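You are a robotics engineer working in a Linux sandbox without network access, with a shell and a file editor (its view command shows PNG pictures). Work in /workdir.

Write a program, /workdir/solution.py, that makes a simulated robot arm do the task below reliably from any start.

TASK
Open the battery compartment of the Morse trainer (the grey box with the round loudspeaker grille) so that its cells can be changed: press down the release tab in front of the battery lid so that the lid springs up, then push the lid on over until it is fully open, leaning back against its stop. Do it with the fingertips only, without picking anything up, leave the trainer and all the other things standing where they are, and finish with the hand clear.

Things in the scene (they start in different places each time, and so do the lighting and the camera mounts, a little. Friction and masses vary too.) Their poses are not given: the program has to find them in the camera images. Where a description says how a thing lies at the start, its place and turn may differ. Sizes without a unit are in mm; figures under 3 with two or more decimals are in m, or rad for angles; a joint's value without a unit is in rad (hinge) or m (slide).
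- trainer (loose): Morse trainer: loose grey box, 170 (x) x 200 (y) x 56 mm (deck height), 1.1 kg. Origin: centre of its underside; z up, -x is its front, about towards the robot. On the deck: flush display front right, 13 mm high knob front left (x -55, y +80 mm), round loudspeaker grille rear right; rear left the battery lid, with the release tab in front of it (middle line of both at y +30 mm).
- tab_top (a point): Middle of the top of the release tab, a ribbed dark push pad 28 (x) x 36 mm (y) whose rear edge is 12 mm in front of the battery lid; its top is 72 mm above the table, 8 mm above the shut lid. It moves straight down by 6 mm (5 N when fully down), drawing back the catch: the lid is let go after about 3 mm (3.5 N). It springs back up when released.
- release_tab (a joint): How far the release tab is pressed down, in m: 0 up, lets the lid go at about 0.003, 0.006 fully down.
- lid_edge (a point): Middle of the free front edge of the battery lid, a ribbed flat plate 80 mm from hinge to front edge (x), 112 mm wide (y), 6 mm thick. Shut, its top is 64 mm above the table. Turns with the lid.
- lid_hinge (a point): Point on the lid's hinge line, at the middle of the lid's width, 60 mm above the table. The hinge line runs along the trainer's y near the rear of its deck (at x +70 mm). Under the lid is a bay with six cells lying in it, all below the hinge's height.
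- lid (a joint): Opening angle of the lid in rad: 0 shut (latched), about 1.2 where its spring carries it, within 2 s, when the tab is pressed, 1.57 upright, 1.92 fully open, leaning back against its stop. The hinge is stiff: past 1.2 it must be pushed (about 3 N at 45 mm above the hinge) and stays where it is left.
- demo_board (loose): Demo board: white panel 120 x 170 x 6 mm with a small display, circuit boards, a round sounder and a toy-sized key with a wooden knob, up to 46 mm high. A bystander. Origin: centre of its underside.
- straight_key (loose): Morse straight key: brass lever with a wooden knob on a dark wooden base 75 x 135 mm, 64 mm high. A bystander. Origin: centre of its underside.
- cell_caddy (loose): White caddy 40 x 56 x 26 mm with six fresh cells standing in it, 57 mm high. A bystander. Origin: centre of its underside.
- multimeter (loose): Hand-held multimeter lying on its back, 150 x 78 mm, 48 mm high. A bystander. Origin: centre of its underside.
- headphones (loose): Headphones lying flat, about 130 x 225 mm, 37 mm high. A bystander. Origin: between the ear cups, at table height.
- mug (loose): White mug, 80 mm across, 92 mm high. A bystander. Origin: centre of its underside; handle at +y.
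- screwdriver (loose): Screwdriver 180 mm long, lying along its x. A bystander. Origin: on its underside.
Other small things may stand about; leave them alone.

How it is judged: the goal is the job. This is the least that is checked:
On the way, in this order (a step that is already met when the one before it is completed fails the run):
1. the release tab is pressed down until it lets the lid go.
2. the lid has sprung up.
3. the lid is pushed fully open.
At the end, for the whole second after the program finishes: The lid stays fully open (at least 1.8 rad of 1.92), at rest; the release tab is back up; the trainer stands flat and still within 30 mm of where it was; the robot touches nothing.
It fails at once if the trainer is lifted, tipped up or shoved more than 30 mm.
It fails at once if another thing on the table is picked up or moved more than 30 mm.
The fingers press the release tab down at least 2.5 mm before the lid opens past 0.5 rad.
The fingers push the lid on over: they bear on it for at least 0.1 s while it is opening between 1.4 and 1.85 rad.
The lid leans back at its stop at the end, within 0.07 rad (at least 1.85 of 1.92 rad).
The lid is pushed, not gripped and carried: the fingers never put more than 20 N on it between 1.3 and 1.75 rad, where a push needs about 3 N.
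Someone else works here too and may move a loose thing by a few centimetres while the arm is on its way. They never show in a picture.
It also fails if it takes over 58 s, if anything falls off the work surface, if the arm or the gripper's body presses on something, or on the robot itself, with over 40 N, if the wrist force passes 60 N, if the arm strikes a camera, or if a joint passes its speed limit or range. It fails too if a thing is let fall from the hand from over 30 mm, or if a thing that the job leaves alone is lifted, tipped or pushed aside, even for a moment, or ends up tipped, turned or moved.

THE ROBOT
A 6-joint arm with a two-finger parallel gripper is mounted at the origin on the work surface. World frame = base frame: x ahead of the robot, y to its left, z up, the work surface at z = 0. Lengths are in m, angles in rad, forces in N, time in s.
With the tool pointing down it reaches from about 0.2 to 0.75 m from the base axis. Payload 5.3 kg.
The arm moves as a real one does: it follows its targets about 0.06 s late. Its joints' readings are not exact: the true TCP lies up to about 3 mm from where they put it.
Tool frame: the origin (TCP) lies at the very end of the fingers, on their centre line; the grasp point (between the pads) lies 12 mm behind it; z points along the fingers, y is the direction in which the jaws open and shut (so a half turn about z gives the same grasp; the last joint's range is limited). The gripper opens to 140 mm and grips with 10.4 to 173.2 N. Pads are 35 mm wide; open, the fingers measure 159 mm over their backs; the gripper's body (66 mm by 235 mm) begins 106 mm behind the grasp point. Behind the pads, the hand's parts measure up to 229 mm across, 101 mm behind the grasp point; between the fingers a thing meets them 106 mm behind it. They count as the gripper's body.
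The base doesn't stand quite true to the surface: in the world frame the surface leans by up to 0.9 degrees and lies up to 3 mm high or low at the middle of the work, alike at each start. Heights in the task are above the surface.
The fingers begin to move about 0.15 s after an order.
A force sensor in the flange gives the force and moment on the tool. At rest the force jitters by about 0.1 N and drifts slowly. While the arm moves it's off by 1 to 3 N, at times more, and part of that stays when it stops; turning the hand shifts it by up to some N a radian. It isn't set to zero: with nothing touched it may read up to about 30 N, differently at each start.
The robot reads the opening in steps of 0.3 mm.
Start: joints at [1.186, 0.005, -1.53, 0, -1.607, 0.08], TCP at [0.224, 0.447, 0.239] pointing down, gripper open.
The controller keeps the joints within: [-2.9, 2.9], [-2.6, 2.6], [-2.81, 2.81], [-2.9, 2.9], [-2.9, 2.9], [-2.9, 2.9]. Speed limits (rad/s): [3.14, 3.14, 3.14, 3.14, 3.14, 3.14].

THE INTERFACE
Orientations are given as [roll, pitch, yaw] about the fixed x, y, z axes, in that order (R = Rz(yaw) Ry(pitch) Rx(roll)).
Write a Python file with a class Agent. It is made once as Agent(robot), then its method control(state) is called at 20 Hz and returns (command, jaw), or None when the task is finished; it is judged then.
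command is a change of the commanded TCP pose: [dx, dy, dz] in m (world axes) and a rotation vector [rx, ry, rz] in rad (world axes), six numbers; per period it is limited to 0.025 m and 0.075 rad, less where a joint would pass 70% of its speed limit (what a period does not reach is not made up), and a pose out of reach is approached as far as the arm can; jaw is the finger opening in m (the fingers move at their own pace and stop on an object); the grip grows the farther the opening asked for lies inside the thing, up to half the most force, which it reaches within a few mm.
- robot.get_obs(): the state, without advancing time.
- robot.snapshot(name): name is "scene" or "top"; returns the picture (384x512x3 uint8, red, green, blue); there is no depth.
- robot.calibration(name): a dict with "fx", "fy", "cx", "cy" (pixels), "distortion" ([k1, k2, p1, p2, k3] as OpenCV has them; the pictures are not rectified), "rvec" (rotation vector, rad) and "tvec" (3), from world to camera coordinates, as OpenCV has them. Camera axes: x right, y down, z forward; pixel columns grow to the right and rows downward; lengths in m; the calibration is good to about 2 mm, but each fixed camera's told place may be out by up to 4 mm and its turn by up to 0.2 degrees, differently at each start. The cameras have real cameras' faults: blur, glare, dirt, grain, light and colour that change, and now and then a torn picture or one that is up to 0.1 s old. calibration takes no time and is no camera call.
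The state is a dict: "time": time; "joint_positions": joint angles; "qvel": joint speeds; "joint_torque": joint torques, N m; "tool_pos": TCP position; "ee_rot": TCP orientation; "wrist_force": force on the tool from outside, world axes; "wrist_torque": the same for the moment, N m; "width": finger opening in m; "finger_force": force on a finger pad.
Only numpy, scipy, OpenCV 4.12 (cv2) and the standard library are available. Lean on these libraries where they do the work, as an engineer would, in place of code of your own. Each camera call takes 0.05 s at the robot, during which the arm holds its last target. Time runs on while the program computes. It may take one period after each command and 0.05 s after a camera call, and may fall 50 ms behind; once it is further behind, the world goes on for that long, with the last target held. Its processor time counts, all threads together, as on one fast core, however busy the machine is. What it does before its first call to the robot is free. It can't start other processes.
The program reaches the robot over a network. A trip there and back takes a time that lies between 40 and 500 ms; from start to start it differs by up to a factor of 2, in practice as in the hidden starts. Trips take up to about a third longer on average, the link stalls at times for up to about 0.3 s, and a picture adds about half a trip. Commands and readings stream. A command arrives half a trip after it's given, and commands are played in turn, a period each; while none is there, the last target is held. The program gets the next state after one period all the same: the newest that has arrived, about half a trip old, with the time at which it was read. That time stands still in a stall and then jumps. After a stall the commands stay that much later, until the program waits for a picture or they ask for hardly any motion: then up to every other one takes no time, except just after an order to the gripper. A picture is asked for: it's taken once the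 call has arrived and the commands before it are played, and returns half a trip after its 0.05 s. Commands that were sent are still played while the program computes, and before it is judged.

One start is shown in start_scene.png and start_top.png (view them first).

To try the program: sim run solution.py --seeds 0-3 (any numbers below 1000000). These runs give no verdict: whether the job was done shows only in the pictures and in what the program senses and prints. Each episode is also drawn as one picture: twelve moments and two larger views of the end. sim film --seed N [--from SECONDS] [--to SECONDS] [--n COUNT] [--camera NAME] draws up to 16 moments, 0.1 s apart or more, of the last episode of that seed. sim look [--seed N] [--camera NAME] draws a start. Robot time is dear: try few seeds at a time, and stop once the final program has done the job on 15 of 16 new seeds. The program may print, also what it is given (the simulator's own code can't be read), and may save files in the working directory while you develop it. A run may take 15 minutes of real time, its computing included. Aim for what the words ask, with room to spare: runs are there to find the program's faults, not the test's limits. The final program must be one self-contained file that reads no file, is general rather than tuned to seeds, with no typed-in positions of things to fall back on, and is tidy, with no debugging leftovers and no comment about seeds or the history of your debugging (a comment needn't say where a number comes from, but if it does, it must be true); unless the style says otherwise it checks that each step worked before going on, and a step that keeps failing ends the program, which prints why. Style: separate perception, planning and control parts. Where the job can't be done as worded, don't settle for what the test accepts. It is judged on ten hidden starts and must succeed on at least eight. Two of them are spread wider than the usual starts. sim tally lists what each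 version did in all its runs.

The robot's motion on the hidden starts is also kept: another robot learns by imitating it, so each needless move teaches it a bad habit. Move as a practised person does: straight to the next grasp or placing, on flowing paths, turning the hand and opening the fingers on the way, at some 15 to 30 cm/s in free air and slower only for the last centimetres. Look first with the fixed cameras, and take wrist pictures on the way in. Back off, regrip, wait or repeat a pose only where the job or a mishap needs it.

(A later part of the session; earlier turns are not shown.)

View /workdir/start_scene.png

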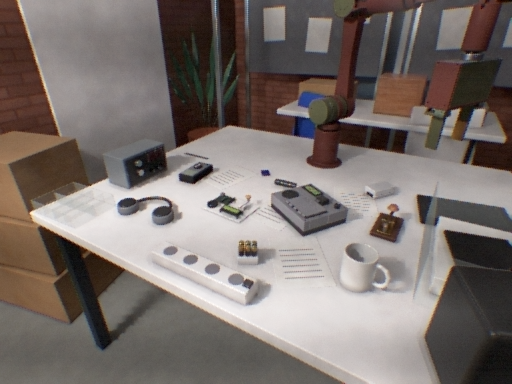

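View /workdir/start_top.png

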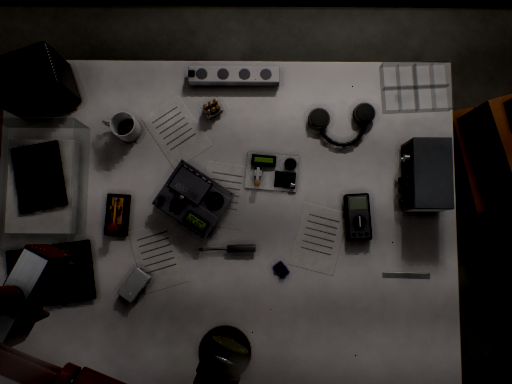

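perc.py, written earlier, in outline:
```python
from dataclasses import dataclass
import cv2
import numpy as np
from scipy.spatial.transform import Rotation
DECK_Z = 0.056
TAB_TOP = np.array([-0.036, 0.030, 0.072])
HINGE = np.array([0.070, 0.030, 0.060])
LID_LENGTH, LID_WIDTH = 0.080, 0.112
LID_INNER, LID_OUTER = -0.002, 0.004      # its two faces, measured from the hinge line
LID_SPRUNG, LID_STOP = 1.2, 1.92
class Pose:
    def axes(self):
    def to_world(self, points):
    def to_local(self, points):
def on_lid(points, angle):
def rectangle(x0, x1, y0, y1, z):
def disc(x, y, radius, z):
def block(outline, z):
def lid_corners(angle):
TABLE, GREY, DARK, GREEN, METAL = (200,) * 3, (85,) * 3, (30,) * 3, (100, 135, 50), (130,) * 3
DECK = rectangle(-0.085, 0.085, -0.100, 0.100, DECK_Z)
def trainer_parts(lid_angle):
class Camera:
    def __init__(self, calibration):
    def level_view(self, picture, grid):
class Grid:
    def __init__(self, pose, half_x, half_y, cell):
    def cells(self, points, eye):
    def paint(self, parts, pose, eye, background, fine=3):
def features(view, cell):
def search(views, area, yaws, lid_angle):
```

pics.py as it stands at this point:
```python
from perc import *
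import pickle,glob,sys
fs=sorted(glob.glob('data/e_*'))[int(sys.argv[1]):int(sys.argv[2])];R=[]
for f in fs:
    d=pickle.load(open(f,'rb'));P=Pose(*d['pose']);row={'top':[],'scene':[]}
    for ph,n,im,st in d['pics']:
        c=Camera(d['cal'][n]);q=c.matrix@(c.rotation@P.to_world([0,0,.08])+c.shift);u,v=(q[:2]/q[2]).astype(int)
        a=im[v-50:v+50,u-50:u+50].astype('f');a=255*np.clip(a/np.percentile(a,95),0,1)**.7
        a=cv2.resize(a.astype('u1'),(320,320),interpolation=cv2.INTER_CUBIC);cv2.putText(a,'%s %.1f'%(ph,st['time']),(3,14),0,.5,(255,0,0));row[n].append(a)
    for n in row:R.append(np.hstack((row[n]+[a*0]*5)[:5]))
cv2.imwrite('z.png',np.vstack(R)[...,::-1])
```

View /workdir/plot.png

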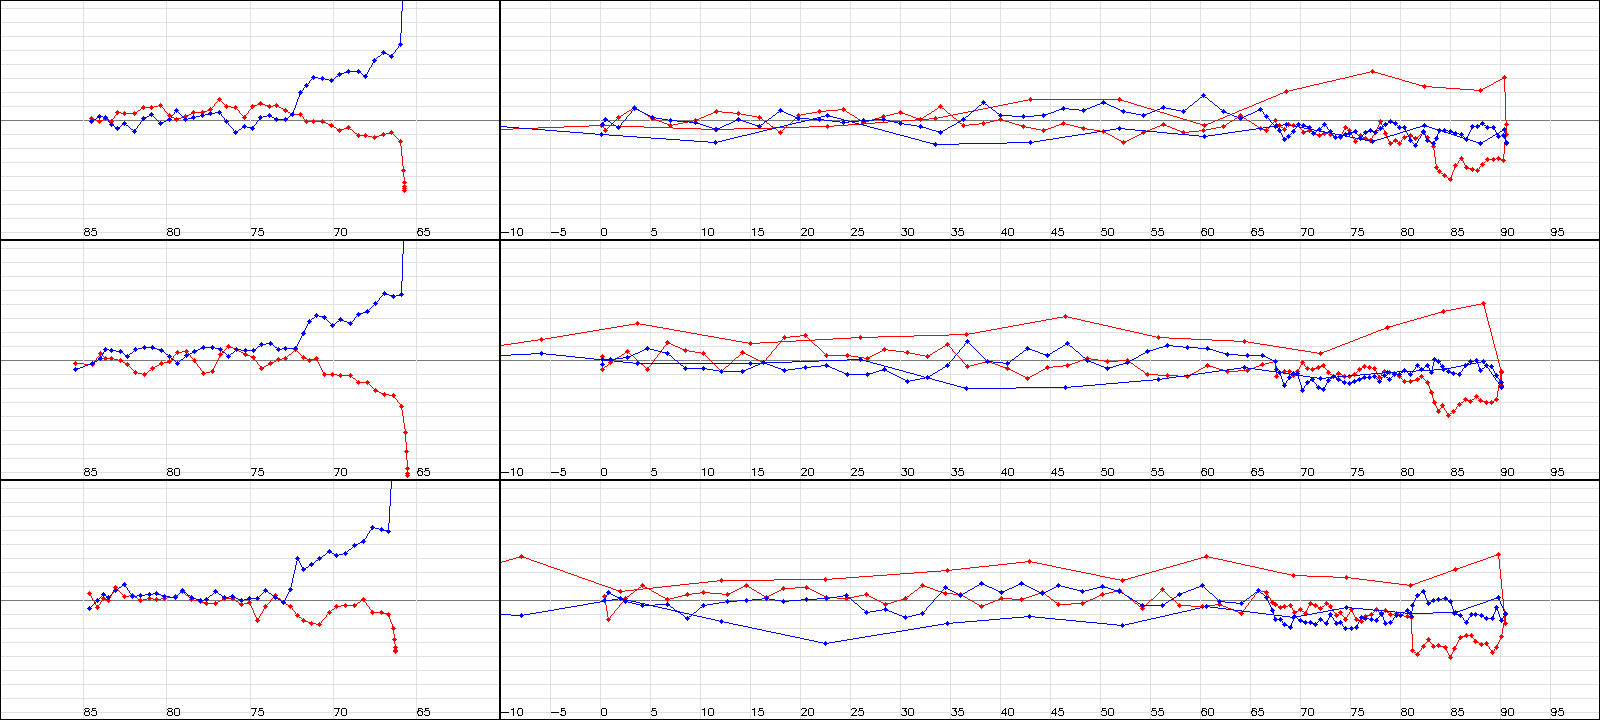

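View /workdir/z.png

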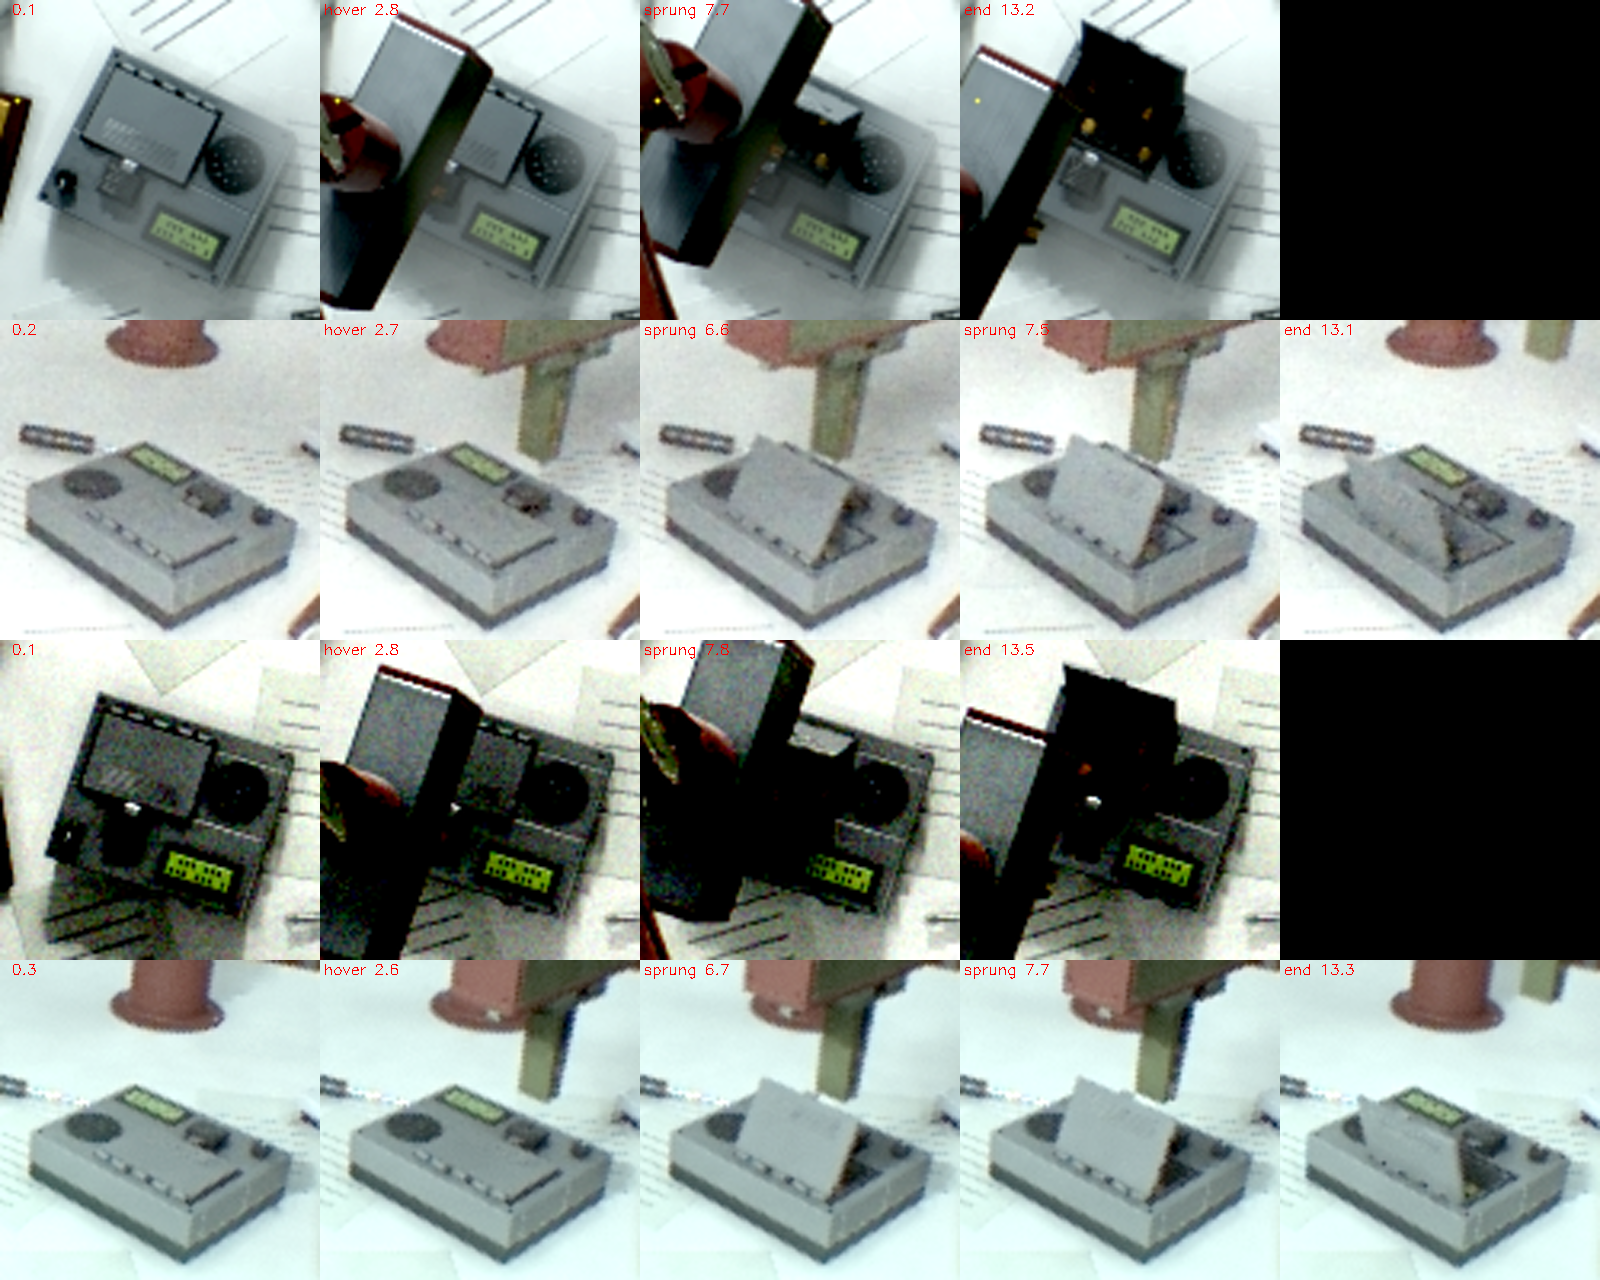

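```bash
cd /workdir; cat > t2.py <<'E'
from perc import *
import pickle,glob,sys
np.set_printoptions(precision=2,suppress=True,linewidth=200)
for f in sorted(glob.glob('data/e_*')):
    d=pickle.load(open(f,'rb'));P=Pose(*d['pose'])
    L=[np.r_[P.to_local(st['tool_pos'])[0]*1e3,st['wrist_force']@P.axes,st['wrist_torque']@P.axes] for ph,st,c in d['log'] if ph=='push'];L=np.array(L)
    a=L[(L[:,0]>70)&(L[:,0]<80.5)];b=L[L[:,0]>84]
    print('step',(b.mean(0)-a.mean(0))[1:],'sd',a.std(0)[1:]*[1,1,1,10,10,10],'snr',((b.mean(0)-a.mean(0))/a.std(0))[1:])
E
python3 t2.py; python3 pics.py 2 3
```

View /workdir/z.png

```text
step [-2.27 -0.69 -0.01 -0.14  0.57 -0.02] sd [0.37 0.45 0.32 0.17 0.34 0.06] snr [-6.16 -1.54 -0.02 -8.57 16.47 -3.61]
step [-2.31 -0.58  0.85 -0.19  0.63 -0.01] sd [0.32 0.43 0.34 0.23 0.31 0.07] snr [-7.16 -1.36  2.5  -8.28 20.47 -1.61]
step [-2.3  -0.18  0.61 -0.14  0.55 -0.03] sd [0.35 0.31 0.3  0.14 0.34 0.09] snr [-6.49 -0.58  2.05 -9.99 15.96 -3.3 ]
```

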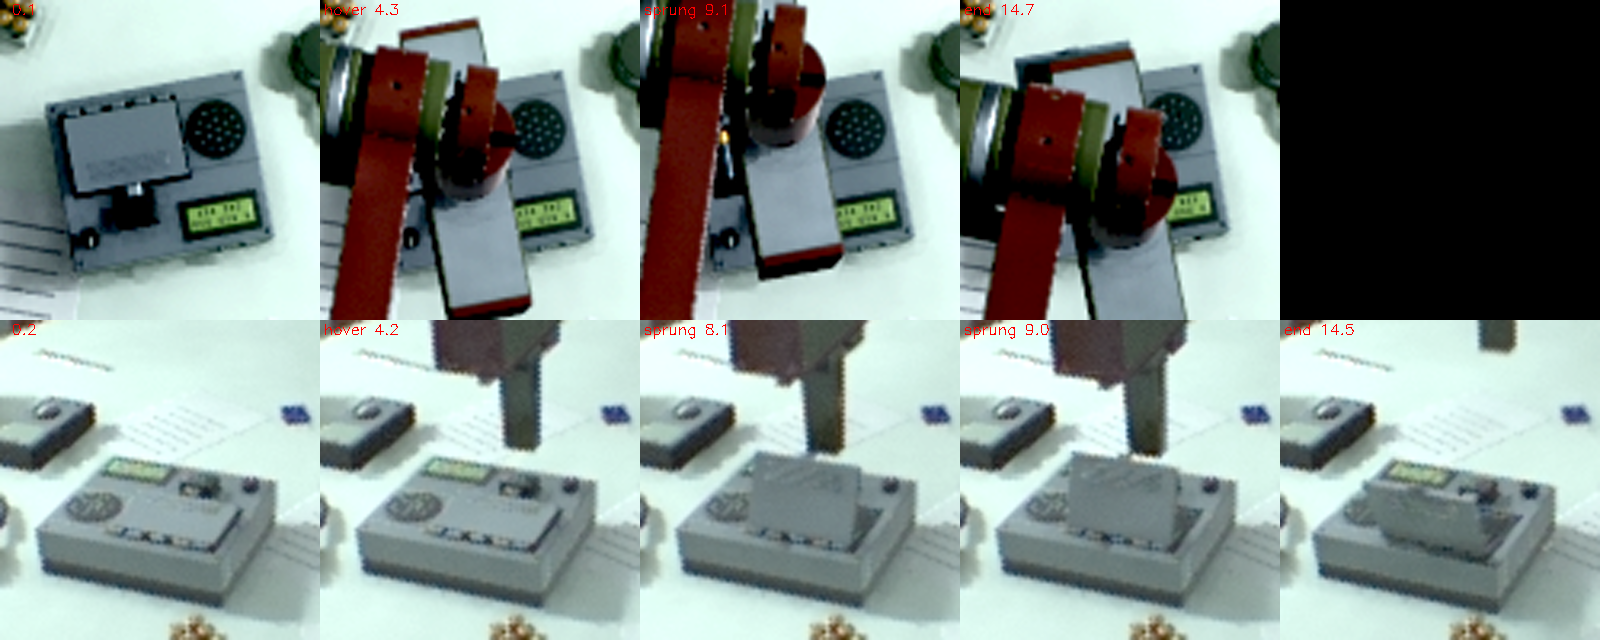

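```bash
cd /workdir; cat > t3.py <<'E'
from perc import *
import pickle,glob,sys,time
np.set_printoptions(precision=2,suppress=True,linewidth=200)
def scan(camera,picture,pose,angles):
    grid=Grid(pose,.16,.16,.002)
    seen=features(camera.level_view(picture,grid),grid.cell)[...,0]
    mask=grid.paint([(DECK,(1,1,1))]+[(lid_corners(a)*[1,1,1],(1,1,1)) for a in np.arange(0,2.2,.15)],pose,camera.centre,0,fine=1)[...,0]>0
    S=[]
    for a in angles:
        parts=trainer_parts(a);s=[]
        for g in(60,85,110):
            parts[-1]=(parts[-1][0],(g,)*3)
            m=features(grid.paint(parts,pose,camera.centre,TABLE),grid.cell)[...,0]
            s.append(np.corrcoef(m[mask],seen[mask])[0,1])
        S.append(max(s))
    return np.array(S)
A=np.r_[0:1.7:.1,1.7:2.15:.02]
for f in sorted(glob.glob('data/e_*'))[int(sys.argv[1]):]:
    d=pickle.load(open(f,'rb'));P=Pose(*d['pose']);c=Camera(d['cal']['scene']);p0=None
    for ph,n,im,st in d['pics']:
        if n!='scene':continue
        im=im.astype('f');a0={'':0,'hover':0,'sprung':1.15,'end':1.92}[ph]
        p,s=refine(c,im,p0 or Pose(P.origin*[1,1,0],P.yaw),a0);p0=p0 or p
        S=scan(c,im,p,A)
        print(ph,p0.to_local(p.origin)*1e3,'%.1f'%np.degrees(p.yaw-p0.yaw),'%.2f'%s,'angle %.2f'%A[S.argmax()],S[[0,3,6,9,10,11,12,13,15,17,22,25,28,31,34]])
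E
python3 t3.py 0
```

```text
 [0. 0. 0.] 0.0 0.77 angle 0.00 [0.73 0.58 0.49 0.45 0.43 0.42 0.43 0.43 0.41 0.54 0.55 0.55 0.53 0.51 0.52]
hover [0.39 0.04 0.  ] -0.1 0.75 angle 0.00 [0.72 0.56 0.48 0.42 0.41 0.41 0.41 0.41 0.4  0.53 0.54 0.54 0.52 0.5  0.51]
sprung [1.76 0.77 0.  ] 0.2 0.76 angle 1.20 [0.41 0.39 0.41 0.55 0.63 0.73 0.75 0.64 0.43 0.41 0.4  0.4  0.36 0.33 0.32]
sprung [ 2.59 -0.63  0.  ] 0.8 0.72 angle 1.20 [0.4  0.37 0.42 0.51 0.57 0.64 0.72 0.68 0.43 0.41 0.39 0.38 0.34 0.32 0.31]
end [7.02 1.29 0.  ] -1.1 0.76 angle 1.96 [0.55 0.44 0.4  0.37 0.37 0.38 0.38 0.37 0.38 0.56 0.61 0.65 0.71 0.71 0.63]
 [0. 0. 0.] 0.0 0.76 angle 0.00 [0.75 0.63 0.56 0.41 0.4  0.4  0.42 0.47 0.47 0.5  0.53 0.56 0.56 0.56 0.55]
hover [0.3  0.05 0.  ] -0.1 0.75 angle 0.00 [0.75 0.63 0.55 0.41 0.4  0.4  0.42 0.46 0.47 0.49 0.52 0.56 0.56 0.56 0.55]
sprung [0.87 0.95 0.  ] 0.4 0.75 angle 1.20 [0.35 0.38 0.47 0.58 0.66 0.74 0.75 0.67 0.47 0.38 0.36 0.35 0.34 0.34 0.33]
sprung [ 1.68 -0.1   0.  ] 0.7 0.75 angle 1.20 [0.36 0.39 0.48 0.55 0.61 0.68 0.75 0.73 0.51 0.39 0.37 0.36 0.35 0.34 0.33]
end [6.18 1.5  0.  ] -0.8 0.78 angle 1.94 [0.52 0.47 0.46 0.37 0.36 0.36 0.39 0.41 0.45 0.53 0.64 0.72 0.78 0.77 0.67]
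 [0. 0. 0.] 0.0 0.74 angle 0.00 [0.73 0.65 0.56 0.38 0.37 0.36 0.35 0.35 0.48 0.52 0.55 0.57 0.62 0.61 0.61]
hover [ 0.06 -0.02  0.  ] 0.0 0.73 angle 0.00 [0.72 0.64 0.55 0.37 0.36 0.36 0.35 0.35 0.47 0.51 0.54 0.56 0.61 0.6  0.6 ]
sprung [0.76 0.14 0.  ] -0.5 0.62 angle 1.30 [0.42 0.47 0.55 0.57 0.59 0.61 0.63 0.65 0.56 0.5  0.48 0.49 0.49 0.47 0.46]
sprung [ 0.84 -0.16  0.  ] -0.4 0.58 angle 1.40 [0.45 0.5  0.55 0.5  0.5  0.55 0.58 0.64 0.6  0.56 0.54 0.54 0.53 0.5  0.49]
end [9.41 1.6  0.  ] -2.5 0.66 angle 1.98 [0.56 0.52 0.49 0.35 0.35 0.35 0.36 0.4  0.5  0.55 0.61 0.65 0.66 0.67 0.65]
```

```bash
cd /workdir; cat > grab2.py <<'E'
import numpy as np, pickle, time, os
class Agent:
    def __init__(s, robot):
        s.r=robot;s.i=0
    def control(s, st):
        s.i+=1
        if s.i==1:
            d={'cal':{n:s.r.calibration(n) for n in('top','scene')},'img':[(n,s.r.snapshot(n)) for n in('top','scene')*22]}
            pickle.dump(d,open('/workdir/data/t_%d.pkl'%time.time_ns(),'wb'))
        if s.i<=45: return np.r_[(np.array([.68,0,.17])-[.224,.447,.238])/45,0,0,.01],.002
        if s.i<100:
            if s.i%6==0: print(st['tool_pos'].round(3),st['joint_positions'].round(2),st['ee_rot'].round(3))
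            return np.r_[.003,0,0,0,0,0],.002
        return None
E
sim run grab2.py --seeds 12-13; python3 -c "
from perc import *
import pickle,glob
O=[]
for f in glob.glob('data/t_*'):
  d=pickle.load(open(f,'rb'))
  for k in (0,1):
    I=np.array([im for n,im in d['img'][k::2]]).astype('f');m=np.median(I,0)
    e=np.abs(I-m).mean((1,2,3));print(e.round(1),I.mean((1,2,3)).round())
    j=e.argmax();O.append(np.vstack([I[j],np.abs(I[j]-m)*5]))
cv2.imwrite('z.png',np.hstack(O)[...,::-1].clip(0,255).astype('u1'))
"
```

View /workdir/z.png

```text
seed 12: ran (12.72 s)
  peaks (forces smoothed over 0.04 s; joint_speed as a share of its limit): {'wrist_N': 6.63, 'joint_speed': 0.56}
  printed:
    [0.676 0.006 0.172] [ 0.07  0.46 -1.13 -0.   -1.55 -1.48] [ 3.136 -0.     1.553]
    [0.697 0.002 0.171] [ 0.06  0.52 -1.04  0.   -1.58 -1.5 ] [ 3.139 -0.     1.558]
    [0.715 0.    0.171] [ 0.06  0.58 -0.96  0.   -1.6  -1.5 ] [ 3.141 -0.     1.556]
    [0.733 0.    0.17 ] [ 0.05  0.63 -0.88  0.   -1.63 -1.5 ] [ 3.142 -0.     1.556]
    [0.751 0.    0.171] [ 0.05  0.7  -0.79  0.   -1.66 -1.5 ] [ 3.142 -0.     1.556]
    [ 0.769 -0.     0.171] [ 0.05  0.76 -0.68  0.   -1.69 -1.5 ] [ 3.141 -0.     1.556]
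    [0.787 0.    0.171] [ 0.05  0.84 -0.57  0.   -1.74 -1.51] [ 3.141 -0.     1.556]
    [0.805 0.    0.171] [ 0.05  0.94 -0.41  0.   -1.8  -1.51] [ 3.141 -0.     1.556]
    [0.824 0.    0.172] [ 0.05  1.11 -0.11  0.   -1.92 -1.51] [ 3.139 -0.     1.556]
seed 13: ran (13.02 s)
  peaks (forces smoothed over 0.04 s; joint_speed as a share of its limit): {'wrist_N': 6.98, 'joint_speed': 0.56}
  printed:
    [0.65  0.032 0.176] [ 0.11  0.39 -1.21  0.   -1.53 -1.42] [ 3.135e+00 -1.000e-03  1.527e+00]
    [0.689 0.001 0.171] [ 0.06  0.5  -1.08  0.   -1.56 -1.5 ] [ 3.137 -0.     1.556]
    [0.707 0.001 0.171] [ 0.06  0.55 -1.    0.   -1.59 -1.5 ] [ 3.14  -0.     1.557]
    [0.725 0.    0.17 ] [ 0.06  0.61 -0.92  0.   -1.61 -1.5 ] [ 3.141 -0.     1.556]
    [0.743 0.    0.17 ] [ 0.05  0.67 -0.83  0.   -1.64 -1.5 ] [ 3.142 -0.     1.556]
    [0.761 0.    0.171] [ 0.05  0.73 -0.73  0.   -1.68 -1.5 ] [ 3.141 -0.     1.556]
    [0.779 0.    0.171] [ 0.05  0.81 -0.62  0.   -1.72 -1.5 ] [ 3.141 -0.     1.556]
    [0.797 0.    0.171] [ 0.05  0.89 -0.48  0.   -1.77 -1.51] [ 3.141 -0.     1.556]
    [0.815 0.    0.171] [ 0.05  1.   -0.29  0.   -1.84 -1.51] [ 3.141 -0.     1.556]
seed 12 drawn, picture: /workdir/pics/film_17_12.png
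seed 13 drawn, picture: /workdir/pics/film_17_13.png
2 run
[2.1 2.1 2.1 2.1 2.1 2.1 2.1 2.1 2.1 2.1 2.1 2.1 2.1 2.1 2.1 2.1 2.1 2.1
 2.1 2.1 2.1 2.1] [56. 56. 56. 56. 56. 56. 56. 56. 56. 56. 56. 56. 56. 56. 56. 56. 56. 56.
 56. 56. 56. 56.]
[1. 1. 1. 1. 1. 1. 1. 1. 1. 1. 1. 1. 1. 1. 1. 1. 1. 1. 1. 1. 1. 1.] [133. 133. 133. 133. 133. 133. 133. 133. 133. 133. 133. 133. 133. 133.
 133. 133. 133. 133. 133. 133. 133. 133.]
[0.8 0.8 0.8 0.8 0.8 0.8 0.8 0.8 0.8 0.8 0.8 0.8 0.8 0.8 0.8 0.8 0.8 0.8
 0.8 0.8 0.8 0.8] [104. 104. 104. 104. 104. 104. 104. 104. 104. 104. 104. 104. 104. 104.
 104. 104. 104. 104. 104. 104. 104. 104.]
[1.  0.9 1.  1.  0.9 1.1 1.1 0.9 1.  0.9 0.9 1.1 0.9 1.  1.1 1.  1.  1.
 1.1 0.9 1.  1.1] [134. 134. 134. 134. 134. 134. 134. 134. 134. 134. 134. 134. 134. 134.
 134. 134. 134. 134. 134. 134. 134. 134.]
```

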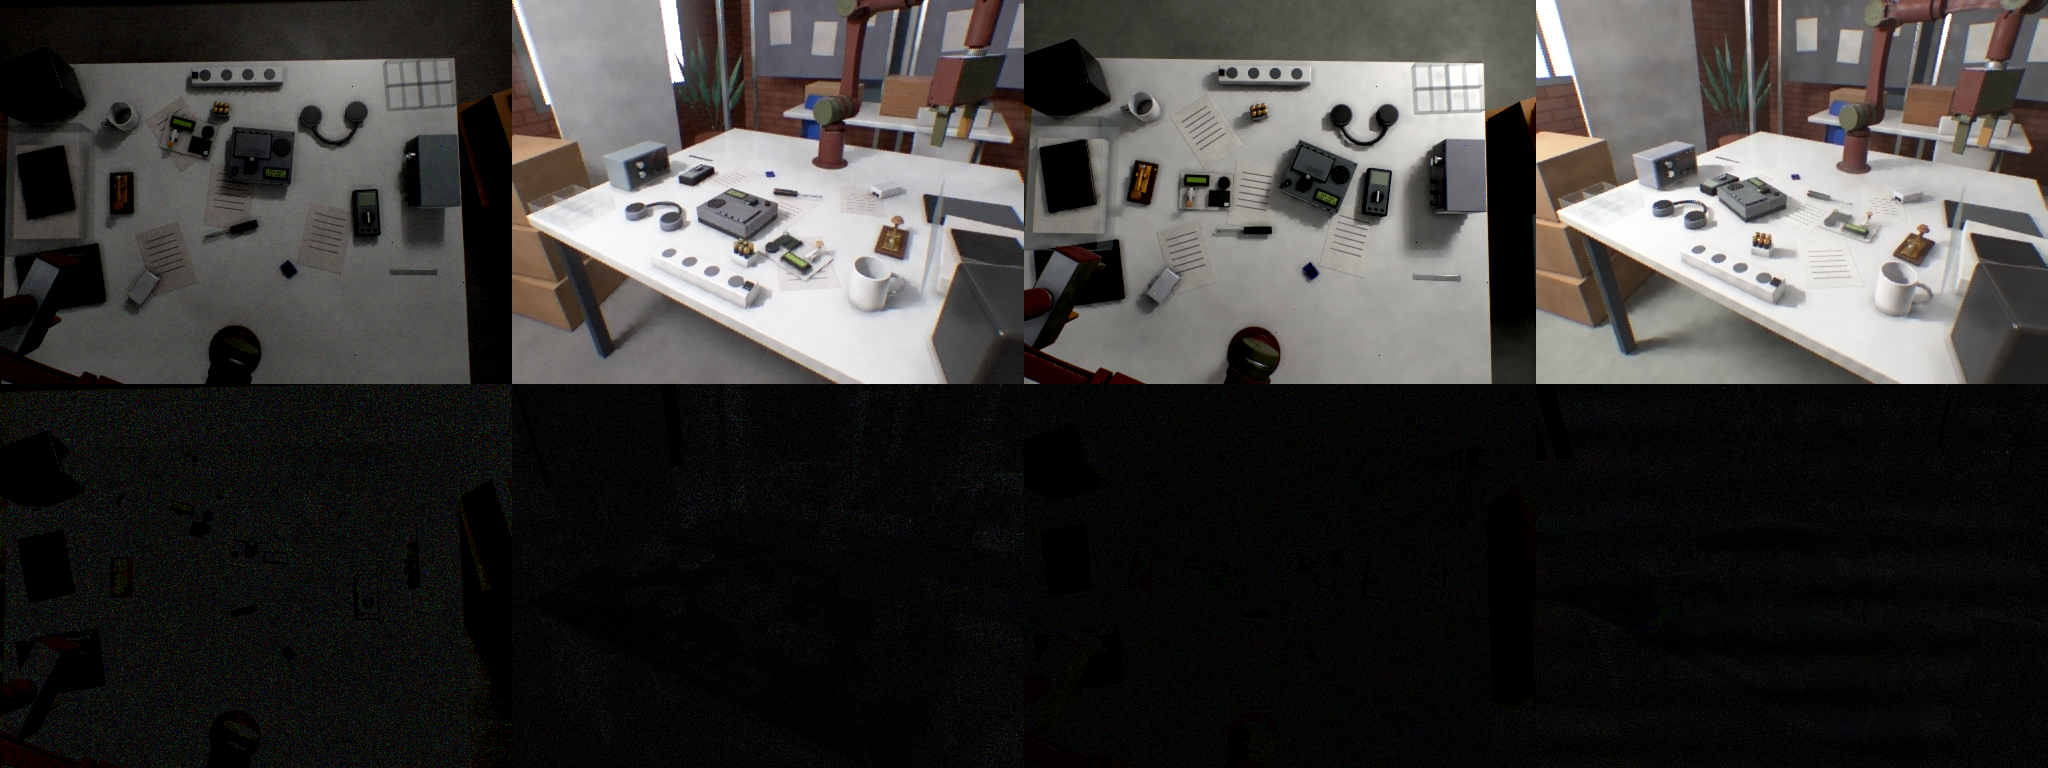

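```bash
cd /workdir; cat > solution.py <<'E'
"""Opens the battery lid of the Morse trainer with the closed fingertips.

Perception fits a painted model of the trainer to the fixed cameras' pictures.
Planning lays smooth paths in the trainer's frame.
Control plays them, and feels for the tab and for the lid's stop with the wrist sensor.
"""
from collections import deque
from dataclasses import dataclass

import cv2
import numpy as np
from scipy.interpolate import BPoly
from scipy.spatial.transform import Rotation

cv2.setNumThreads(1)


class StepFailed(Exception):
    """A step of the job did not work and will not be tried again."""


# ------------------------------------------------------------------ the trainer
# In its own frame: origin at the centre of the underside, -x to the front, metres.

DECK_Z = 0.056
TAB_TOP = np.array([-0.036, 0.030, 0.072])
HINGE = np.array([0.070, 0.030, 0.060])
LID_LENGTH, LID_WIDTH = 0.080, 0.112
LID_INNER, LID_OUTER = -0.002, 0.004      # its two faces, measured from the hinge line
LID_SHUT, LID_SPRUNG, LID_STOP = 0.0, 1.2, 1.92


@dataclass
class Pose:
    """Where the trainer stands in the world."""
    origin: np.ndarray
    yaw: float

    @property
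    def axes(self):
        c, s = np.cos(self.yaw), np.sin(self.yaw)
        return np.array([[c, -s, 0.0], [s, c, 0.0], [0.0, 0.0, 1.0]])

    def to_world(self, points):
        return np.asarray(points) @ self.axes.T + self.origin

    def to_local(self, points):
        return (np.asarray(points) - self.origin) @ self.axes

    def distance(self, other):
        """How far apart the two poses put the tab or the hinge."""
        points = [TAB_TOP, HINGE]
        return np.linalg.norm(self.to_world(points) - other.to_world(points), axis=1).max()


def on_lid(points, angle):
    """Trainer coordinates of points given as (along the lid, across it, off its plane)."""
    c, s = np.cos(angle), np.sin(angle)
    return HINGE + np.asarray(points) @ np.array([[-c, 0, s], [0, 1, 0], [s, 0, c]])


# ------------------------------------------------------------------- perception

def rectangle(x0, x1, y0, y1, z):
    return np.array([[x0, y0, z], [x1, y0, z], [x1, y1, z], [x0, y1, z]])


def disc(x, y, radius, z):
    a = np.linspace(0, 2 * np.pi, 24, endpoint=False)
    return np.column_stack([x + radius * np.cos(a), y + radius * np.sin(a), np.full(a.size, z)])


def block(outline, z):
    """The corners of a level outline extruded to the height z."""
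    return np.vstack([outline, outline * [1, 1, 0] + [0, 0, z]])


TABLE, GREY, DARK, METAL = (200,) * 3, (85,) * 3, (30,) * 3, (130,) * 3
GREEN = (100, 135, 50)
LID_SHADES = ((62,) * 3, (100,) * 3)      # the raised lid, in shade and in light
DECK = rectangle(-0.085, 0.085, -0.100, 0.100, DECK_Z)
LID = block(rectangle(0, LID_LENGTH, -LID_WIDTH / 2, LID_WIDTH / 2, LID_INNER), LID_OUTER)
BODY_PARTS = [                            # convex parts, in the order in which they are painted
    (block(DECK, 0.0), GREY),
    (block(disc(0.031, -0.062, 0.030, DECK_Z), 0.058), DARK),               # grille
    (rectangle(-0.074, -0.034, -0.090, -0.010, 0.057), DARK),               # display frame
    (rectangle(-0.066, -0.042, -0.083, -0.017, 0.057), GREEN),              # display
    (block(disc(-0.055, 0.080, 0.011, DECK_Z), 0.069), DARK),               # knob
    (rectangle(-0.013, 0.073, -0.030, 0.090, DECK_Z), DARK),                # bay
    (rectangle(-0.053, -0.013, 0.009, 0.051, DECK_Z), DARK),                # tab surround
    (block(rectangle(-0.050, -0.022, 0.012, 0.048, DECK_Z), 0.072), DARK),  # tab
    (rectangle(-0.020, -0.008, 0.022, 0.038, 0.066), METAL),                # catch
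]


def trainer_parts(lid_angle, lid_colour=GREY):
    return BODY_PARTS + [(on_lid(LID, lid_angle), lid_colour)]


class Grid:
    """Square cells in the deck's plane, centred on a trainer at the given pose."""

    def __init__(self, pose, half_x, half_y, cell):
        self.pose, self.cell = pose, cell
        self.half = np.array([round(half_x / cell), round(half_y / cell)])
        self.size = tuple(int(n) for n in 2 * self.half + 1)
        corner = pose.to_world([*(-self.half * cell), DECK_Z])
        self.to_world = np.column_stack([pose.axes[:, :2] * cell, corner])  # of (column, row, 1)

    def cells(self, points, eye):
        """Where world points appear in the grid, seen from the eye."""
        points, eye = self.pose.to_local(points), self.pose.to_local(eye)
        reach = (DECK_Z - eye[2]) / (points[:, 2:] - eye[2])
        return (eye + (points - eye) * reach)[:, :2] / self.cell + self.half

    def paint(self, parts, eye, turn=0.0, background=TABLE, fine=3):
        """The parts of a trainer in the middle of the grid, as seen from the eye."""
        pose = Pose(self.pose.origin, self.pose.yaw + turn)
        canvas = np.full((self.size[1] * fine, self.size[0] * fine, 3), background[0], np.uint8)
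        for corners, colour in parts:
            cells = (self.cells(pose.to_world(corners), eye) + 0.5) * fine - 0.5
            hull = cv2.convexHull(np.round(cells * 16).astype(np.int32))
            cv2.fillConvexPoly(canvas, hull, colour, shift=4)
        return cv2.resize(canvas, self.size, interpolation=cv2.INTER_AREA).astype(np.float32)

    def mask(self, shapes, eye):
        """The cells that the shapes cover."""
        parts = [(corners, (1, 1, 1)) for corners in shapes]
        return self.paint(parts, eye, background=(0, 0, 0), fine=1)[..., 0] > 0

    def features(self, image):
        """Local contrast and greenness, both largely free of the light's strength and colour."""
        image = np.log(cv2.GaussianBlur(image, (0, 0), 0.002 / self.cell) + 6)
        bands = cv2.transform(image, np.float32([[0.25, 0.6, 0.15], [0.0, 1.0, -1.0]]))
        bands -= cv2.GaussianBlur(bands, (0, 0), 0.010 / self.cell)
        spread = cv2.GaussianBlur(bands[..., 0] ** 2, (0, 0), 0.015 / self.cell)
        return bands / np.sqrt(spread + 0.04 ** 2)[..., None]

    def contrast(self, image):
        return self.features(image)[..., 0].copy()


class View:
    """One picture with its camera."""

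    def __init__(self, picture, calibration):
        c = calibration
        self.picture = picture.astype(np.float32)
        self.matrix = np.array([[c["fx"], 0, c["cx"]], [0, c["fy"], c["cy"]], [0, 0, 1]])
        self.distortion = np.asarray(c["distortion"], float)
        self.rotation = Rotation.from_rotvec(np.ravel(c["rvec"])).as_matrix()
        self.shift = np.ravel(c["tvec"])
        self.eye = -self.rotation.T @ self.shift

    def on(self, grid):
        """The picture, resampled on the grid."""
        to_camera = self.rotation @ grid.to_world + np.outer(self.shift, [0, 0, 1])
        maps = cv2.initUndistortRectifyMap(self.matrix, self.distortion, np.linalg.inv(to_camera),
                                           np.eye(3), grid.size, cv2.CV_32FC1)
        return cv2.remap(self.picture, *maps, cv2.INTER_LINEAR, borderMode=cv2.BORDER_REPLICATE)


def search(views, area, turns, lid_angle):
    """The rough pose in the area at which the painted trainer best matches all the views."""
    images = [area.features(view.on(area)) for view in views]
    stamp = Grid(area.pose, 0.125, 0.125, area.cell)
    parts = trainer_parts(lid_angle)
    best_score, best = -np.inf, None
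    for turn in turns:
        total = 0
        for view, image in zip(views, images):
            model = stamp.features(stamp.paint(parts, view.eye, turn))
            match = cv2.matchTemplate(image, model, cv2.TM_CCOEFF_NORMED)
            total = total + cv2.dilate(match, np.ones((3, 3))) + 0.1 * match  # views may differ
        _, score, _, at = cv2.minMaxLoc(total)
        if score > best_score:
            offset = (at + stamp.half - area.half) * area.cell
            best_score, best = score, Pose(area.pose.to_world([*offset, 0]), area.pose.yaw + turn)
    return best


def refine(view, pose, lid_angle):
    """Aligns the painted deck with one view. Returns the pose and the correlation."""
    criteria = (cv2.TERM_CRITERIA_COUNT | cv2.TERM_CRITERIA_EPS, 25, 1e-4)
    for _ in range(2):
        grid = Grid(pose, 0.115, 0.130, 0.002)
        seen = grid.contrast(view.on(grid))
        model = grid.contrast(grid.paint(trainer_parts(lid_angle), view.eye))
        deck = grid.mask([DECK], view.eye).astype(np.uint8)
        try:
            score, warp = cv2.findTransformECC(seen, model, np.eye(2, 3, dtype=np.float32),
                                               cv2.MOTION_EUCLIDEAN, criteria, deck, 3)
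        except cv2.error:
            return pose, 0.0
        warp = cv2.invertAffineTransform(warp)
        offset = (warp @ [*grid.half, 1] - grid.half) * grid.cell
        pose = Pose(pose.to_world([*offset, 0]), pose.yaw + np.arctan2(warp[1, 0], warp[0, 0]))
    return pose, score


def measure_lid(view, pose):
    """The lid angle at which the painted trainer best matches the view."""
    grid = Grid(pose, 0.150, 0.150, 0.003)
    angles = np.arange(0.0, 2.15, 0.15)
    region = grid.mask([DECK] + [on_lid(LID, angle) for angle in angles], view.eye)
    seen = grid.contrast(view.on(grid))[region]

    def match(angle):
        models = (grid.paint(trainer_parts(angle, shade), view.eye) for shade in LID_SHADES)
        return max(np.corrcoef(grid.contrast(model)[region], seen)[0, 1] for model in models)

    return max(max(angles, key=match) + np.array([-0.1, -0.05, 0.0, 0.05, 0.1]), key=match)


def triangulate(views, poses):
    """The origin nearest to each view's line of sight and to the nominal work surface."""
    normal, target = np.diag([0.0, 0.0, 1.0]), np.zeros(3)
    for view, pose in zip(views, poses):
        sight = pose.to_world([0, 0, DECK_Z]) - view.eye
        across = np.eye(3) - np.outer(sight, sight) / (sight @ sight)
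        normal, target = normal + across, target + across @ pose.origin
    return np.linalg.solve(normal, target)


class Perception:
    """Keeps the trainer's pose up to date and reads the angle of its lid."""
    WORKSPACE = Grid(Pose(np.array([0.52, 0.0, 0.0]), 0.0), 0.40, 0.55, 0.005)
    MIN_SCORE = 0.4         # correlation below which a fit is not believed
    MAX_DISAGREEMENT = 0.03
    MOVED = 0.006           # smaller shifts are within the scatter of the fit
    TRIES = 3

    def __init__(self, robot):
        self.robot = robot
        self.pose = None        # the best estimate
        self.scene_pose = None  # the same, as the scene camera alone sees it

    def view(self, name):
        return View(self.robot.snapshot(name), self.robot.calibration(name))

    def find(self):
        """Finds the shut trainer anywhere in the workspace, with both cameras."""
        for _ in range(self.TRIES):
            views = [self.view("top"), self.view("scene")]
            rough = search(views, self.WORKSPACE, np.radians(np.arange(-70, 71, 7)), LID_SHUT)
            (top, top_score), (scene, scene_score) = (refine(v, rough, LID_SHUT) for v in views)
            if scene_score < self.MIN_SCORE:
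                continue
            self.scene_pose = scene
            if top_score >= self.MIN_SCORE and top.distance(scene) < self.MAX_DISAGREEMENT:
                self.pose = Pose(triangulate(views, [top, scene]), 0.7 * top.yaw + 0.3 * scene.yaw)
                return
        if self.scene_pose is None:
            raise StepFailed("the trainer was not found in the pictures")
        self.pose = self.scene_pose

    def look(self, expected_lid):
        """Follows any move of the trainer and returns the lid's angle.

        Uses the scene camera, whose view of the deck the arm does not block.
        """
        for _ in range(self.TRIES):
            view = self.view("scene")
            area = Grid(self.scene_pose, 0.21, 0.21, 0.005)
            rough = search([view], area, np.radians(np.arange(-21, 22, 7)), expected_lid)
            seen, score = refine(view, rough, expected_lid)
            lid = measure_lid(view, seen)
            if abs(lid - expected_lid) > 0.3:
                seen, score = refine(view, rough, lid)
                lid = measure_lid(view, seen)
            if score >= self.MIN_SCORE:
                self.follow(seen)
                return lid
        raise StepFailed("the trainer can no longer be made out in the scene picture")

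    def follow(self, seen):
        if seen.distance(self.scene_pose) > self.MOVED:
            self.pose = Pose(self.pose.origin + seen.origin - self.scene_pose.origin,
                             self.pose.yaw + seen.yaw - self.scene_pose.yaw)
            self.scene_pose = seen


# --------------------------------------------------------------------- planning
# A path is an array with one world position of the TCP for each control period.

PERIOD = 0.05
ACCELERATION = 0.6
FREE_SPEED, PUSH_SPEED, PRESS_SPEED, STOP_SPEED = 0.27, 0.08, 0.016, 0.012
WRIST_RANGE = 2.6

PRESS_POINT = TAB_TOP - [0.003, 0, 0]     # a little forward, clear of the catch and the lid
HOVER_HEIGHT, FEEL_HEIGHT = 0.030, 0.006  # above the tab
PUSH_RADIUS = 0.063                       # from the hinge to the fingertips
FINGER_BACK = 0.008                       # from the TCP to the back of a closed fingertip
WAIT_POINT = np.array([-0.015, HINGE[1], HINGE[2] + PUSH_RADIUS])   # outside the lid's swing
CLEAR_POINT = np.array([0.0, HINGE[1], 0.200])
STOP_WINDOW = LID_STOP + np.array([-0.18, 0.15])    # push angles at which the stop may be met


def bezier(*points):
    return BPoly(np.array(points)[:, None, :], [0, 1])(np.linspace(0, 1, 200))


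def paced(curve, speed, end_speed=0.0):
    """A path along the curve from rest, within the speed (one value, or one for each point)."""
    along = np.r_[0, np.cumsum(np.linalg.norm(np.diff(curve, axis=0), axis=1))]
    limit = np.full(len(curve), speed, float) ** 2
    limit[0], limit[-1] = 0.0, end_speed ** 2
    reachable = limit + 2 * ACCELERATION * np.abs(along[:, None] - along)
    speeds = np.sqrt(reachable.min(axis=1))
    times = np.r_[0, np.cumsum(2 * np.diff(along) / np.maximum(speeds[1:] + speeds[:-1], 1e-9))]
    ticks = np.linspace(0, times[-1], int(times[-1] / PERIOD) + 2)[1:]
    return np.column_stack([np.interp(ticks, times, column) for column in curve.T])


def hand_yaw(pose, position, yaw, wrist_angle):
    """The nearest yaw that lines the jaws up with the trainer's x and spares the last joint."""
    tab = pose.to_world(TAB_TOP)
    swing = np.arctan2(tab[1], tab[0]) - np.arctan2(position[1], position[0])
    turn = (pose.yaw - yaw) % np.pi - np.pi / 2
    wrist_then = wrist_angle + swing - turn
    if abs(wrist_then) > WRIST_RANGE:
        turn += np.pi * np.sign(wrist_then)
    return yaw + turn


def path_to_hover(pose, start):
    hover = pose.to_world(PRESS_POINT + [0, 0, HOVER_HEIGHT])
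    bend = np.r_[hover[:2], hover[2] + 0.8 * max(start[2] - hover[2], 0.0)]
    return paced(bezier(start, bend, hover), FREE_SPEED)


def path_to_tab(pose, start):
    end = pose.to_world(PRESS_POINT + [0, 0, FEEL_HEIGHT])
    return paced(bezier(start, np.r_[end[:2], start[2]], end), PUSH_SPEED, PRESS_SPEED)


def path_to_wait(pose, start):
    end = pose.to_world(WAIT_POINT)
    return paced(bezier(start, np.r_[start[:2], end[2]], end), PUSH_SPEED)


def push_angle(pose, position):
    """The angle of a lid that leans back with the fingertips on it."""
    x, _, z = pose.to_local(position) + [FINGER_BACK, 0, 0] - HINGE
    return np.arctan2(z, -x) - np.arcsin(LID_INNER / np.hypot(x, z))


def path_over_lid(pose, start):
    """Level up to the upright lid, then round the hinge, slowing down towards the stop."""
    angles = np.linspace(np.pi / 2, STOP_WINDOW[1], 100)
    arc = pose.to_world([on_lid([PUSH_RADIUS, 0, LID_INNER], a) - [FINGER_BACK, 0, 0]
                         for a in angles])
    lead_in = bezier(start, pose.to_world(WAIT_POINT + [0.015, 0, 0]), arc[0])[:-1]
    slowing = np.interp(angles, [angles[0], LID_STOP - 0.08], [0.7 * PUSH_SPEED, STOP_SPEED])
    speed = np.r_[np.full(len(lead_in), PUSH_SPEED), slowing]
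    return paced(np.vstack([lead_in, arc]), speed, STOP_SPEED)


def path_clear(pose, start):
    bend = start + pose.axes @ [-0.05, 0, 0.02]
    return paced(bezier(start, bend, pose.to_world(CLEAR_POINT)), FREE_SPEED)


# ---------------------------------------------------------------------- control
# Motions are generators that yield one command for each control period.

JAW = 0.002             # fingers together without squeezing
TAB_TOUCH = 1.3         # N; the tab's spring starts at about 2 N
TAB_SOLID = 8.0         # N; more than the spring gives
PRESS_DEPTH = 0.0052
PRESS_FLOOR = 0.012     # how far below the tab's expected top to feel for it
STOP_MOMENT = 0.25      # N m at the wrist, about 1 N at the fingertips
MAX_LEAD = 0.003        # how far the target may run ahead of the last reading while feeling


class Arm:
    def __init__(self, state):
        self.state = state
        self.target = np.array(state["tool_pos"], float)
        self.yaw = float(state["ee_rot"][2])
        self.fresh = True

    def update(self, state):
        self.fresh = state["time"] > self.state["time"]
        self.state = state

    @property
    def position(self):
        return np.asarray(self.state["tool_pos"])

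    def command(self, target, yaw=None):
        turn = 0.0 if yaw is None else yaw - self.yaw
        change = np.r_[target - self.target, 0.0, 0.0, turn]
        self.target, self.yaw = np.array(target), self.yaw + turn
        return change, JAW

    def follow(self, path, yaw=None):
        """Plays a path, turning the hand to the yaw on the way."""
        start_yaw = self.yaw
        turn = 0.0 if yaw is None else yaw - start_yaw
        for point, u in zip(path, np.linspace(0, 1, len(path) + 1)[1:]):
            yield self.command(point, start_yaw + turn * u * u * (3 - 2 * u))

    def wait(self, seconds):
        for _ in range(round(seconds / PERIOD)):
            yield self.command(self.target)

    def press(self, path, yaw, floor):
        """Comes in along the path and presses what it meets down by the tab's stroke.

        Returns the height at which a springy thing was met, or None.
        """
        unloaded = deque([self.state["wrist_force"][2]], maxlen=9)
        for command in self.follow(path, yaw):
            yield command
            unloaded.append(self.state["wrist_force"][2])
        free_z = self.position[2]
        for _ in range(round(6.0 / PERIOD)):
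            force, z = self.state["wrist_force"][2], self.position[2]
            load = force - np.median(unloaded)
            if load < TAB_TOUCH and self.fresh:
                unloaded.append(force)
                free_z = z
            if load > TAB_SOLID or z < floor + 0.001:
                return None
            if free_z - z > PRESS_DEPTH - 0.001:
                return free_z
            lowest = max(free_z - PRESS_DEPTH, z - MAX_LEAD, floor)
            step = np.clip(self.target[2] - lowest, 0.0, PRESS_SPEED * PERIOD)
            yield self.command(self.target - [0, 0, step])
        return None

    def push(self, path, pose, feel_from):
        """Follows the path until the moment on the wrist steps up, beyond the angle feel_from.

        Returns whether it did.
        """
        moments = deque(maxlen=9)
        points = deque(path)
        for _ in range(len(path) + round(4.0 / PERIOD)):
            if self.fresh:
                moments.append(pose.axes[:, 1] @ self.state["wrist_torque"])
            angle = push_angle(pose, self.position)
            if angle > feel_from and len(moments) == moments.maxlen:
                before, latest = np.split(np.array(moments), [-2])
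                if latest.min() - np.median(before) > STOP_MOMENT:
                    return True
            if not points:
                return False
            near_stop = push_angle(pose, self.target) > LID_STOP - 0.04
            lagging = (self.target - self.position) @ pose.axes[:, 0] > 1.5 * MAX_LEAD
            yield self.command(self.target if near_stop and lagging else points.popleft())
        return False


# ---------------------------------------------------------------------- the job

class Agent:
    TRIES = 3
    LID_UP = 1.0            # high enough for the fingertips to get behind its edge
    LID_OPEN = 1.8          # as near to the stop as a picture can tell

    def __init__(self, robot):
        self.perception = Perception(robot)
        self.arm = None
        self.job = self.open_compartment()

    def control(self, state):
        if self.arm is None:
            self.arm = Arm(state)
        self.arm.update(state)
        try:
            return next(self.job, None)
        except StepFailed as failure:
            print(f"Stopped: {failure}.")
            return None

    @property
    def pose(self):
        return self.perception.pose

    def hand_yaw(self):
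        arm = self.arm
        return hand_yaw(self.pose, arm.target, arm.yaw, arm.state["joint_positions"][5])

    def open_compartment(self):
        self.perception.find()
        yield from self.release_lid()
        yield from self.push_lid_open()
        print("The lid is fully open.")

    def release_lid(self):
        arm = self.arm
        for _ in range(self.TRIES):
            yield from arm.follow(path_to_hover(self.pose, arm.target), self.hand_yaw())
            self.perception.look(LID_SHUT)
            tab_z = self.pose.to_world(TAB_TOP)[2]
            met_z = yield from arm.press(path_to_tab(self.pose, arm.target), self.hand_yaw(),
                                         tab_z - PRESS_FLOOR)
            if met_z is not None:
                self.pose.origin[2] += met_z - tab_z
            yield from arm.follow(path_to_wait(self.pose, arm.target))
            if (yield from self.lid_rises()):
                return
        raise StepFailed("the lid did not spring up when the tab was pressed")

    def lid_rises(self):
        """Whether the lid is up; a lid that is on its way is given time."""
        for _ in range(5):
            lid = self.perception.look(LID_SPRUNG)
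            if lid >= self.LID_UP:
                return True
            if lid < 0.2:
                return False
            yield from self.arm.wait(0.25)
        raise StepFailed("the lid was let go but stays low")

    def push_lid_open(self):
        arm = self.arm
        feel_from = STOP_WINDOW[0]
        for _ in range(self.TRIES):
            felt = yield from arm.push(path_over_lid(self.pose, arm.target), self.pose, feel_from)
            feel_from = min(push_angle(self.pose, arm.target) + 0.06, LID_STOP)
            yield from arm.follow(path_clear(self.pose, arm.target))
            lid = self.perception.look(LID_STOP)
            if lid >= (self.LID_OPEN if felt else LID_STOP - 0.03):
                return
        raise StepFailed("the lid does not stay at its stop")
E
cat > dbg_tail.py <<'E'

import pickle,time,sys
_A=Agent
class Rec:
    def __init__(s,r,a): s.r=r;s.a=a
    def snapshot(s,n):
        im=s.r.snapshot(n);s.a.pics.append((s.a.ph,n,im,s.r.get_obs()));return im
    def calibration(s,n): return s.r.calibration(n)
class Agent(_A):
    def __init__(s,r):
        s.pics=[];s.log=[];s.ph='';s.cal={n:r.calibration(n) for n in('top','scene')};s.r=r;s.P=None
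        super().__init__(Rec(r,s))
        pc=s.perception;lk=pc.look;fo=pc.follow
        def follow(seen):
            s.msg='shift %s %.1fdeg'%((pc.scene_pose.to_local(seen.origin)[:2]*1e3).round(1),np.degrees(seen.yaw-pc.scene_pose.yaw));fo(seen)
        def look(e):
            s.ph={0:'hover',1.2:'sprung',1.92:'end'}[e];l=lk(e);print('t %.1f look'%s.arm.state['time'],e,'lid %.2f'%l,s.msg);s.ph='go';return l
        pc.look=look;pc.follow=follow
    def control(s,st):
        if s.arm is not None and not hasattr(s,'w'):
            s.w=1;a=s.arm;pr=a.press;pu=a.push
            print('pose',s.pose.origin.round(3),round(np.degrees(s.pose.yaw)))
            def press(*k):
                s.ph='press';z=yield from pr(*k);s.ph='held';print('met',None if z is None else round((z-s.pose.to_world(TAB_TOP)[2])*1e3,1));return z
            def push(*k):
                s.ph='push';s.P=(s.pose.origin.copy(),s.pose.yaw);z=yield from pu(*k);s.ph='back';print('felt',z,'at %.3f'%push_angle(s.pose,a.position));return z
            a.press=press;a.push=push
        if s.arm is not None: s.log.append((s.ph,st,s.arm.target.copy()))
        c=super().control(st)
        if c is None:
            s.ph='end';Rec(s.r,s).snapshot('top')
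            f='/workdir/data/e_%d.pkl'%time.time_ns();pickle.dump(dict(log=s.log,pics=s.pics,cal=s.cal,pose=s.P or (s.pose.origin,s.pose.yaw)),open(f,'wb'));print(f[-12:])
        return c
E
cat > t4.py <<'E'
from solution import *
import solution,pickle,glob,sys,time
class R:
    def snapshot(s,n): return s.im[n]
    def calibration(s,n): return s.cal[n]
for f in sorted(glob.glob('data/e_*'))[int(sys.argv[1]):]:
    d=pickle.load(open(f,'rb'));r=R();r.cal=d['cal'];r.im={n:im for ph,n,im,st in d['pics'][:2]};p=Perception(r);p.find();out=[]
    p.follow=lambda seen:out.append('(%.1f,%.1f)'%tuple(p.scene_pose.to_local(seen.origin)[:2]*1e3))
    for ph,n,im,st in d['pics'][2:]:
        if n!='scene':continue
        r.im[n]=im;out.append('| '+ph)
        for e in {'hover':(0,1.2),'sprung':(1.2,),'end':(1.92,)}[ph]+((1.92,) if ph=='sprung' else ()):
            t=time.process_time();out.append('%.2f'%p.look(e));t=time.process_time()-t
    print(*out,'%.2fs'%t)
E
python3 t4.py 0
```

```text
| hover (0.4,0.1) 0.05 (0.9,0.6) 0.05 | sprung (1.0,1.3) 1.20 (0.2,1.6) 1.20 | sprung (1.9,-0.2) 1.25 (-0.4,0.9) 1.30 | end (7.0,1.3) 1.95 0.05s
| hover (0.3,0.1) 0.05 (0.8,0.9) 0.05 | sprung (0.3,1.3) 1.20 (-0.1,1.6) 1.20 | sprung (1.1,0.3) 1.25 (0.1,1.7) 1.30 | end (6.2,1.5) 1.95 0.06s
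| hover (0.1,-0.0) 0.05 (0.3,0.1) 0.05 | sprung (0.6,0.1) 1.30 (0.0,0.4) 1.35 | sprung (0.7,-0.2) 1.40 (0.2,-0.1) 1.40 | end (9.4,1.6) 2.00 0.05s
```

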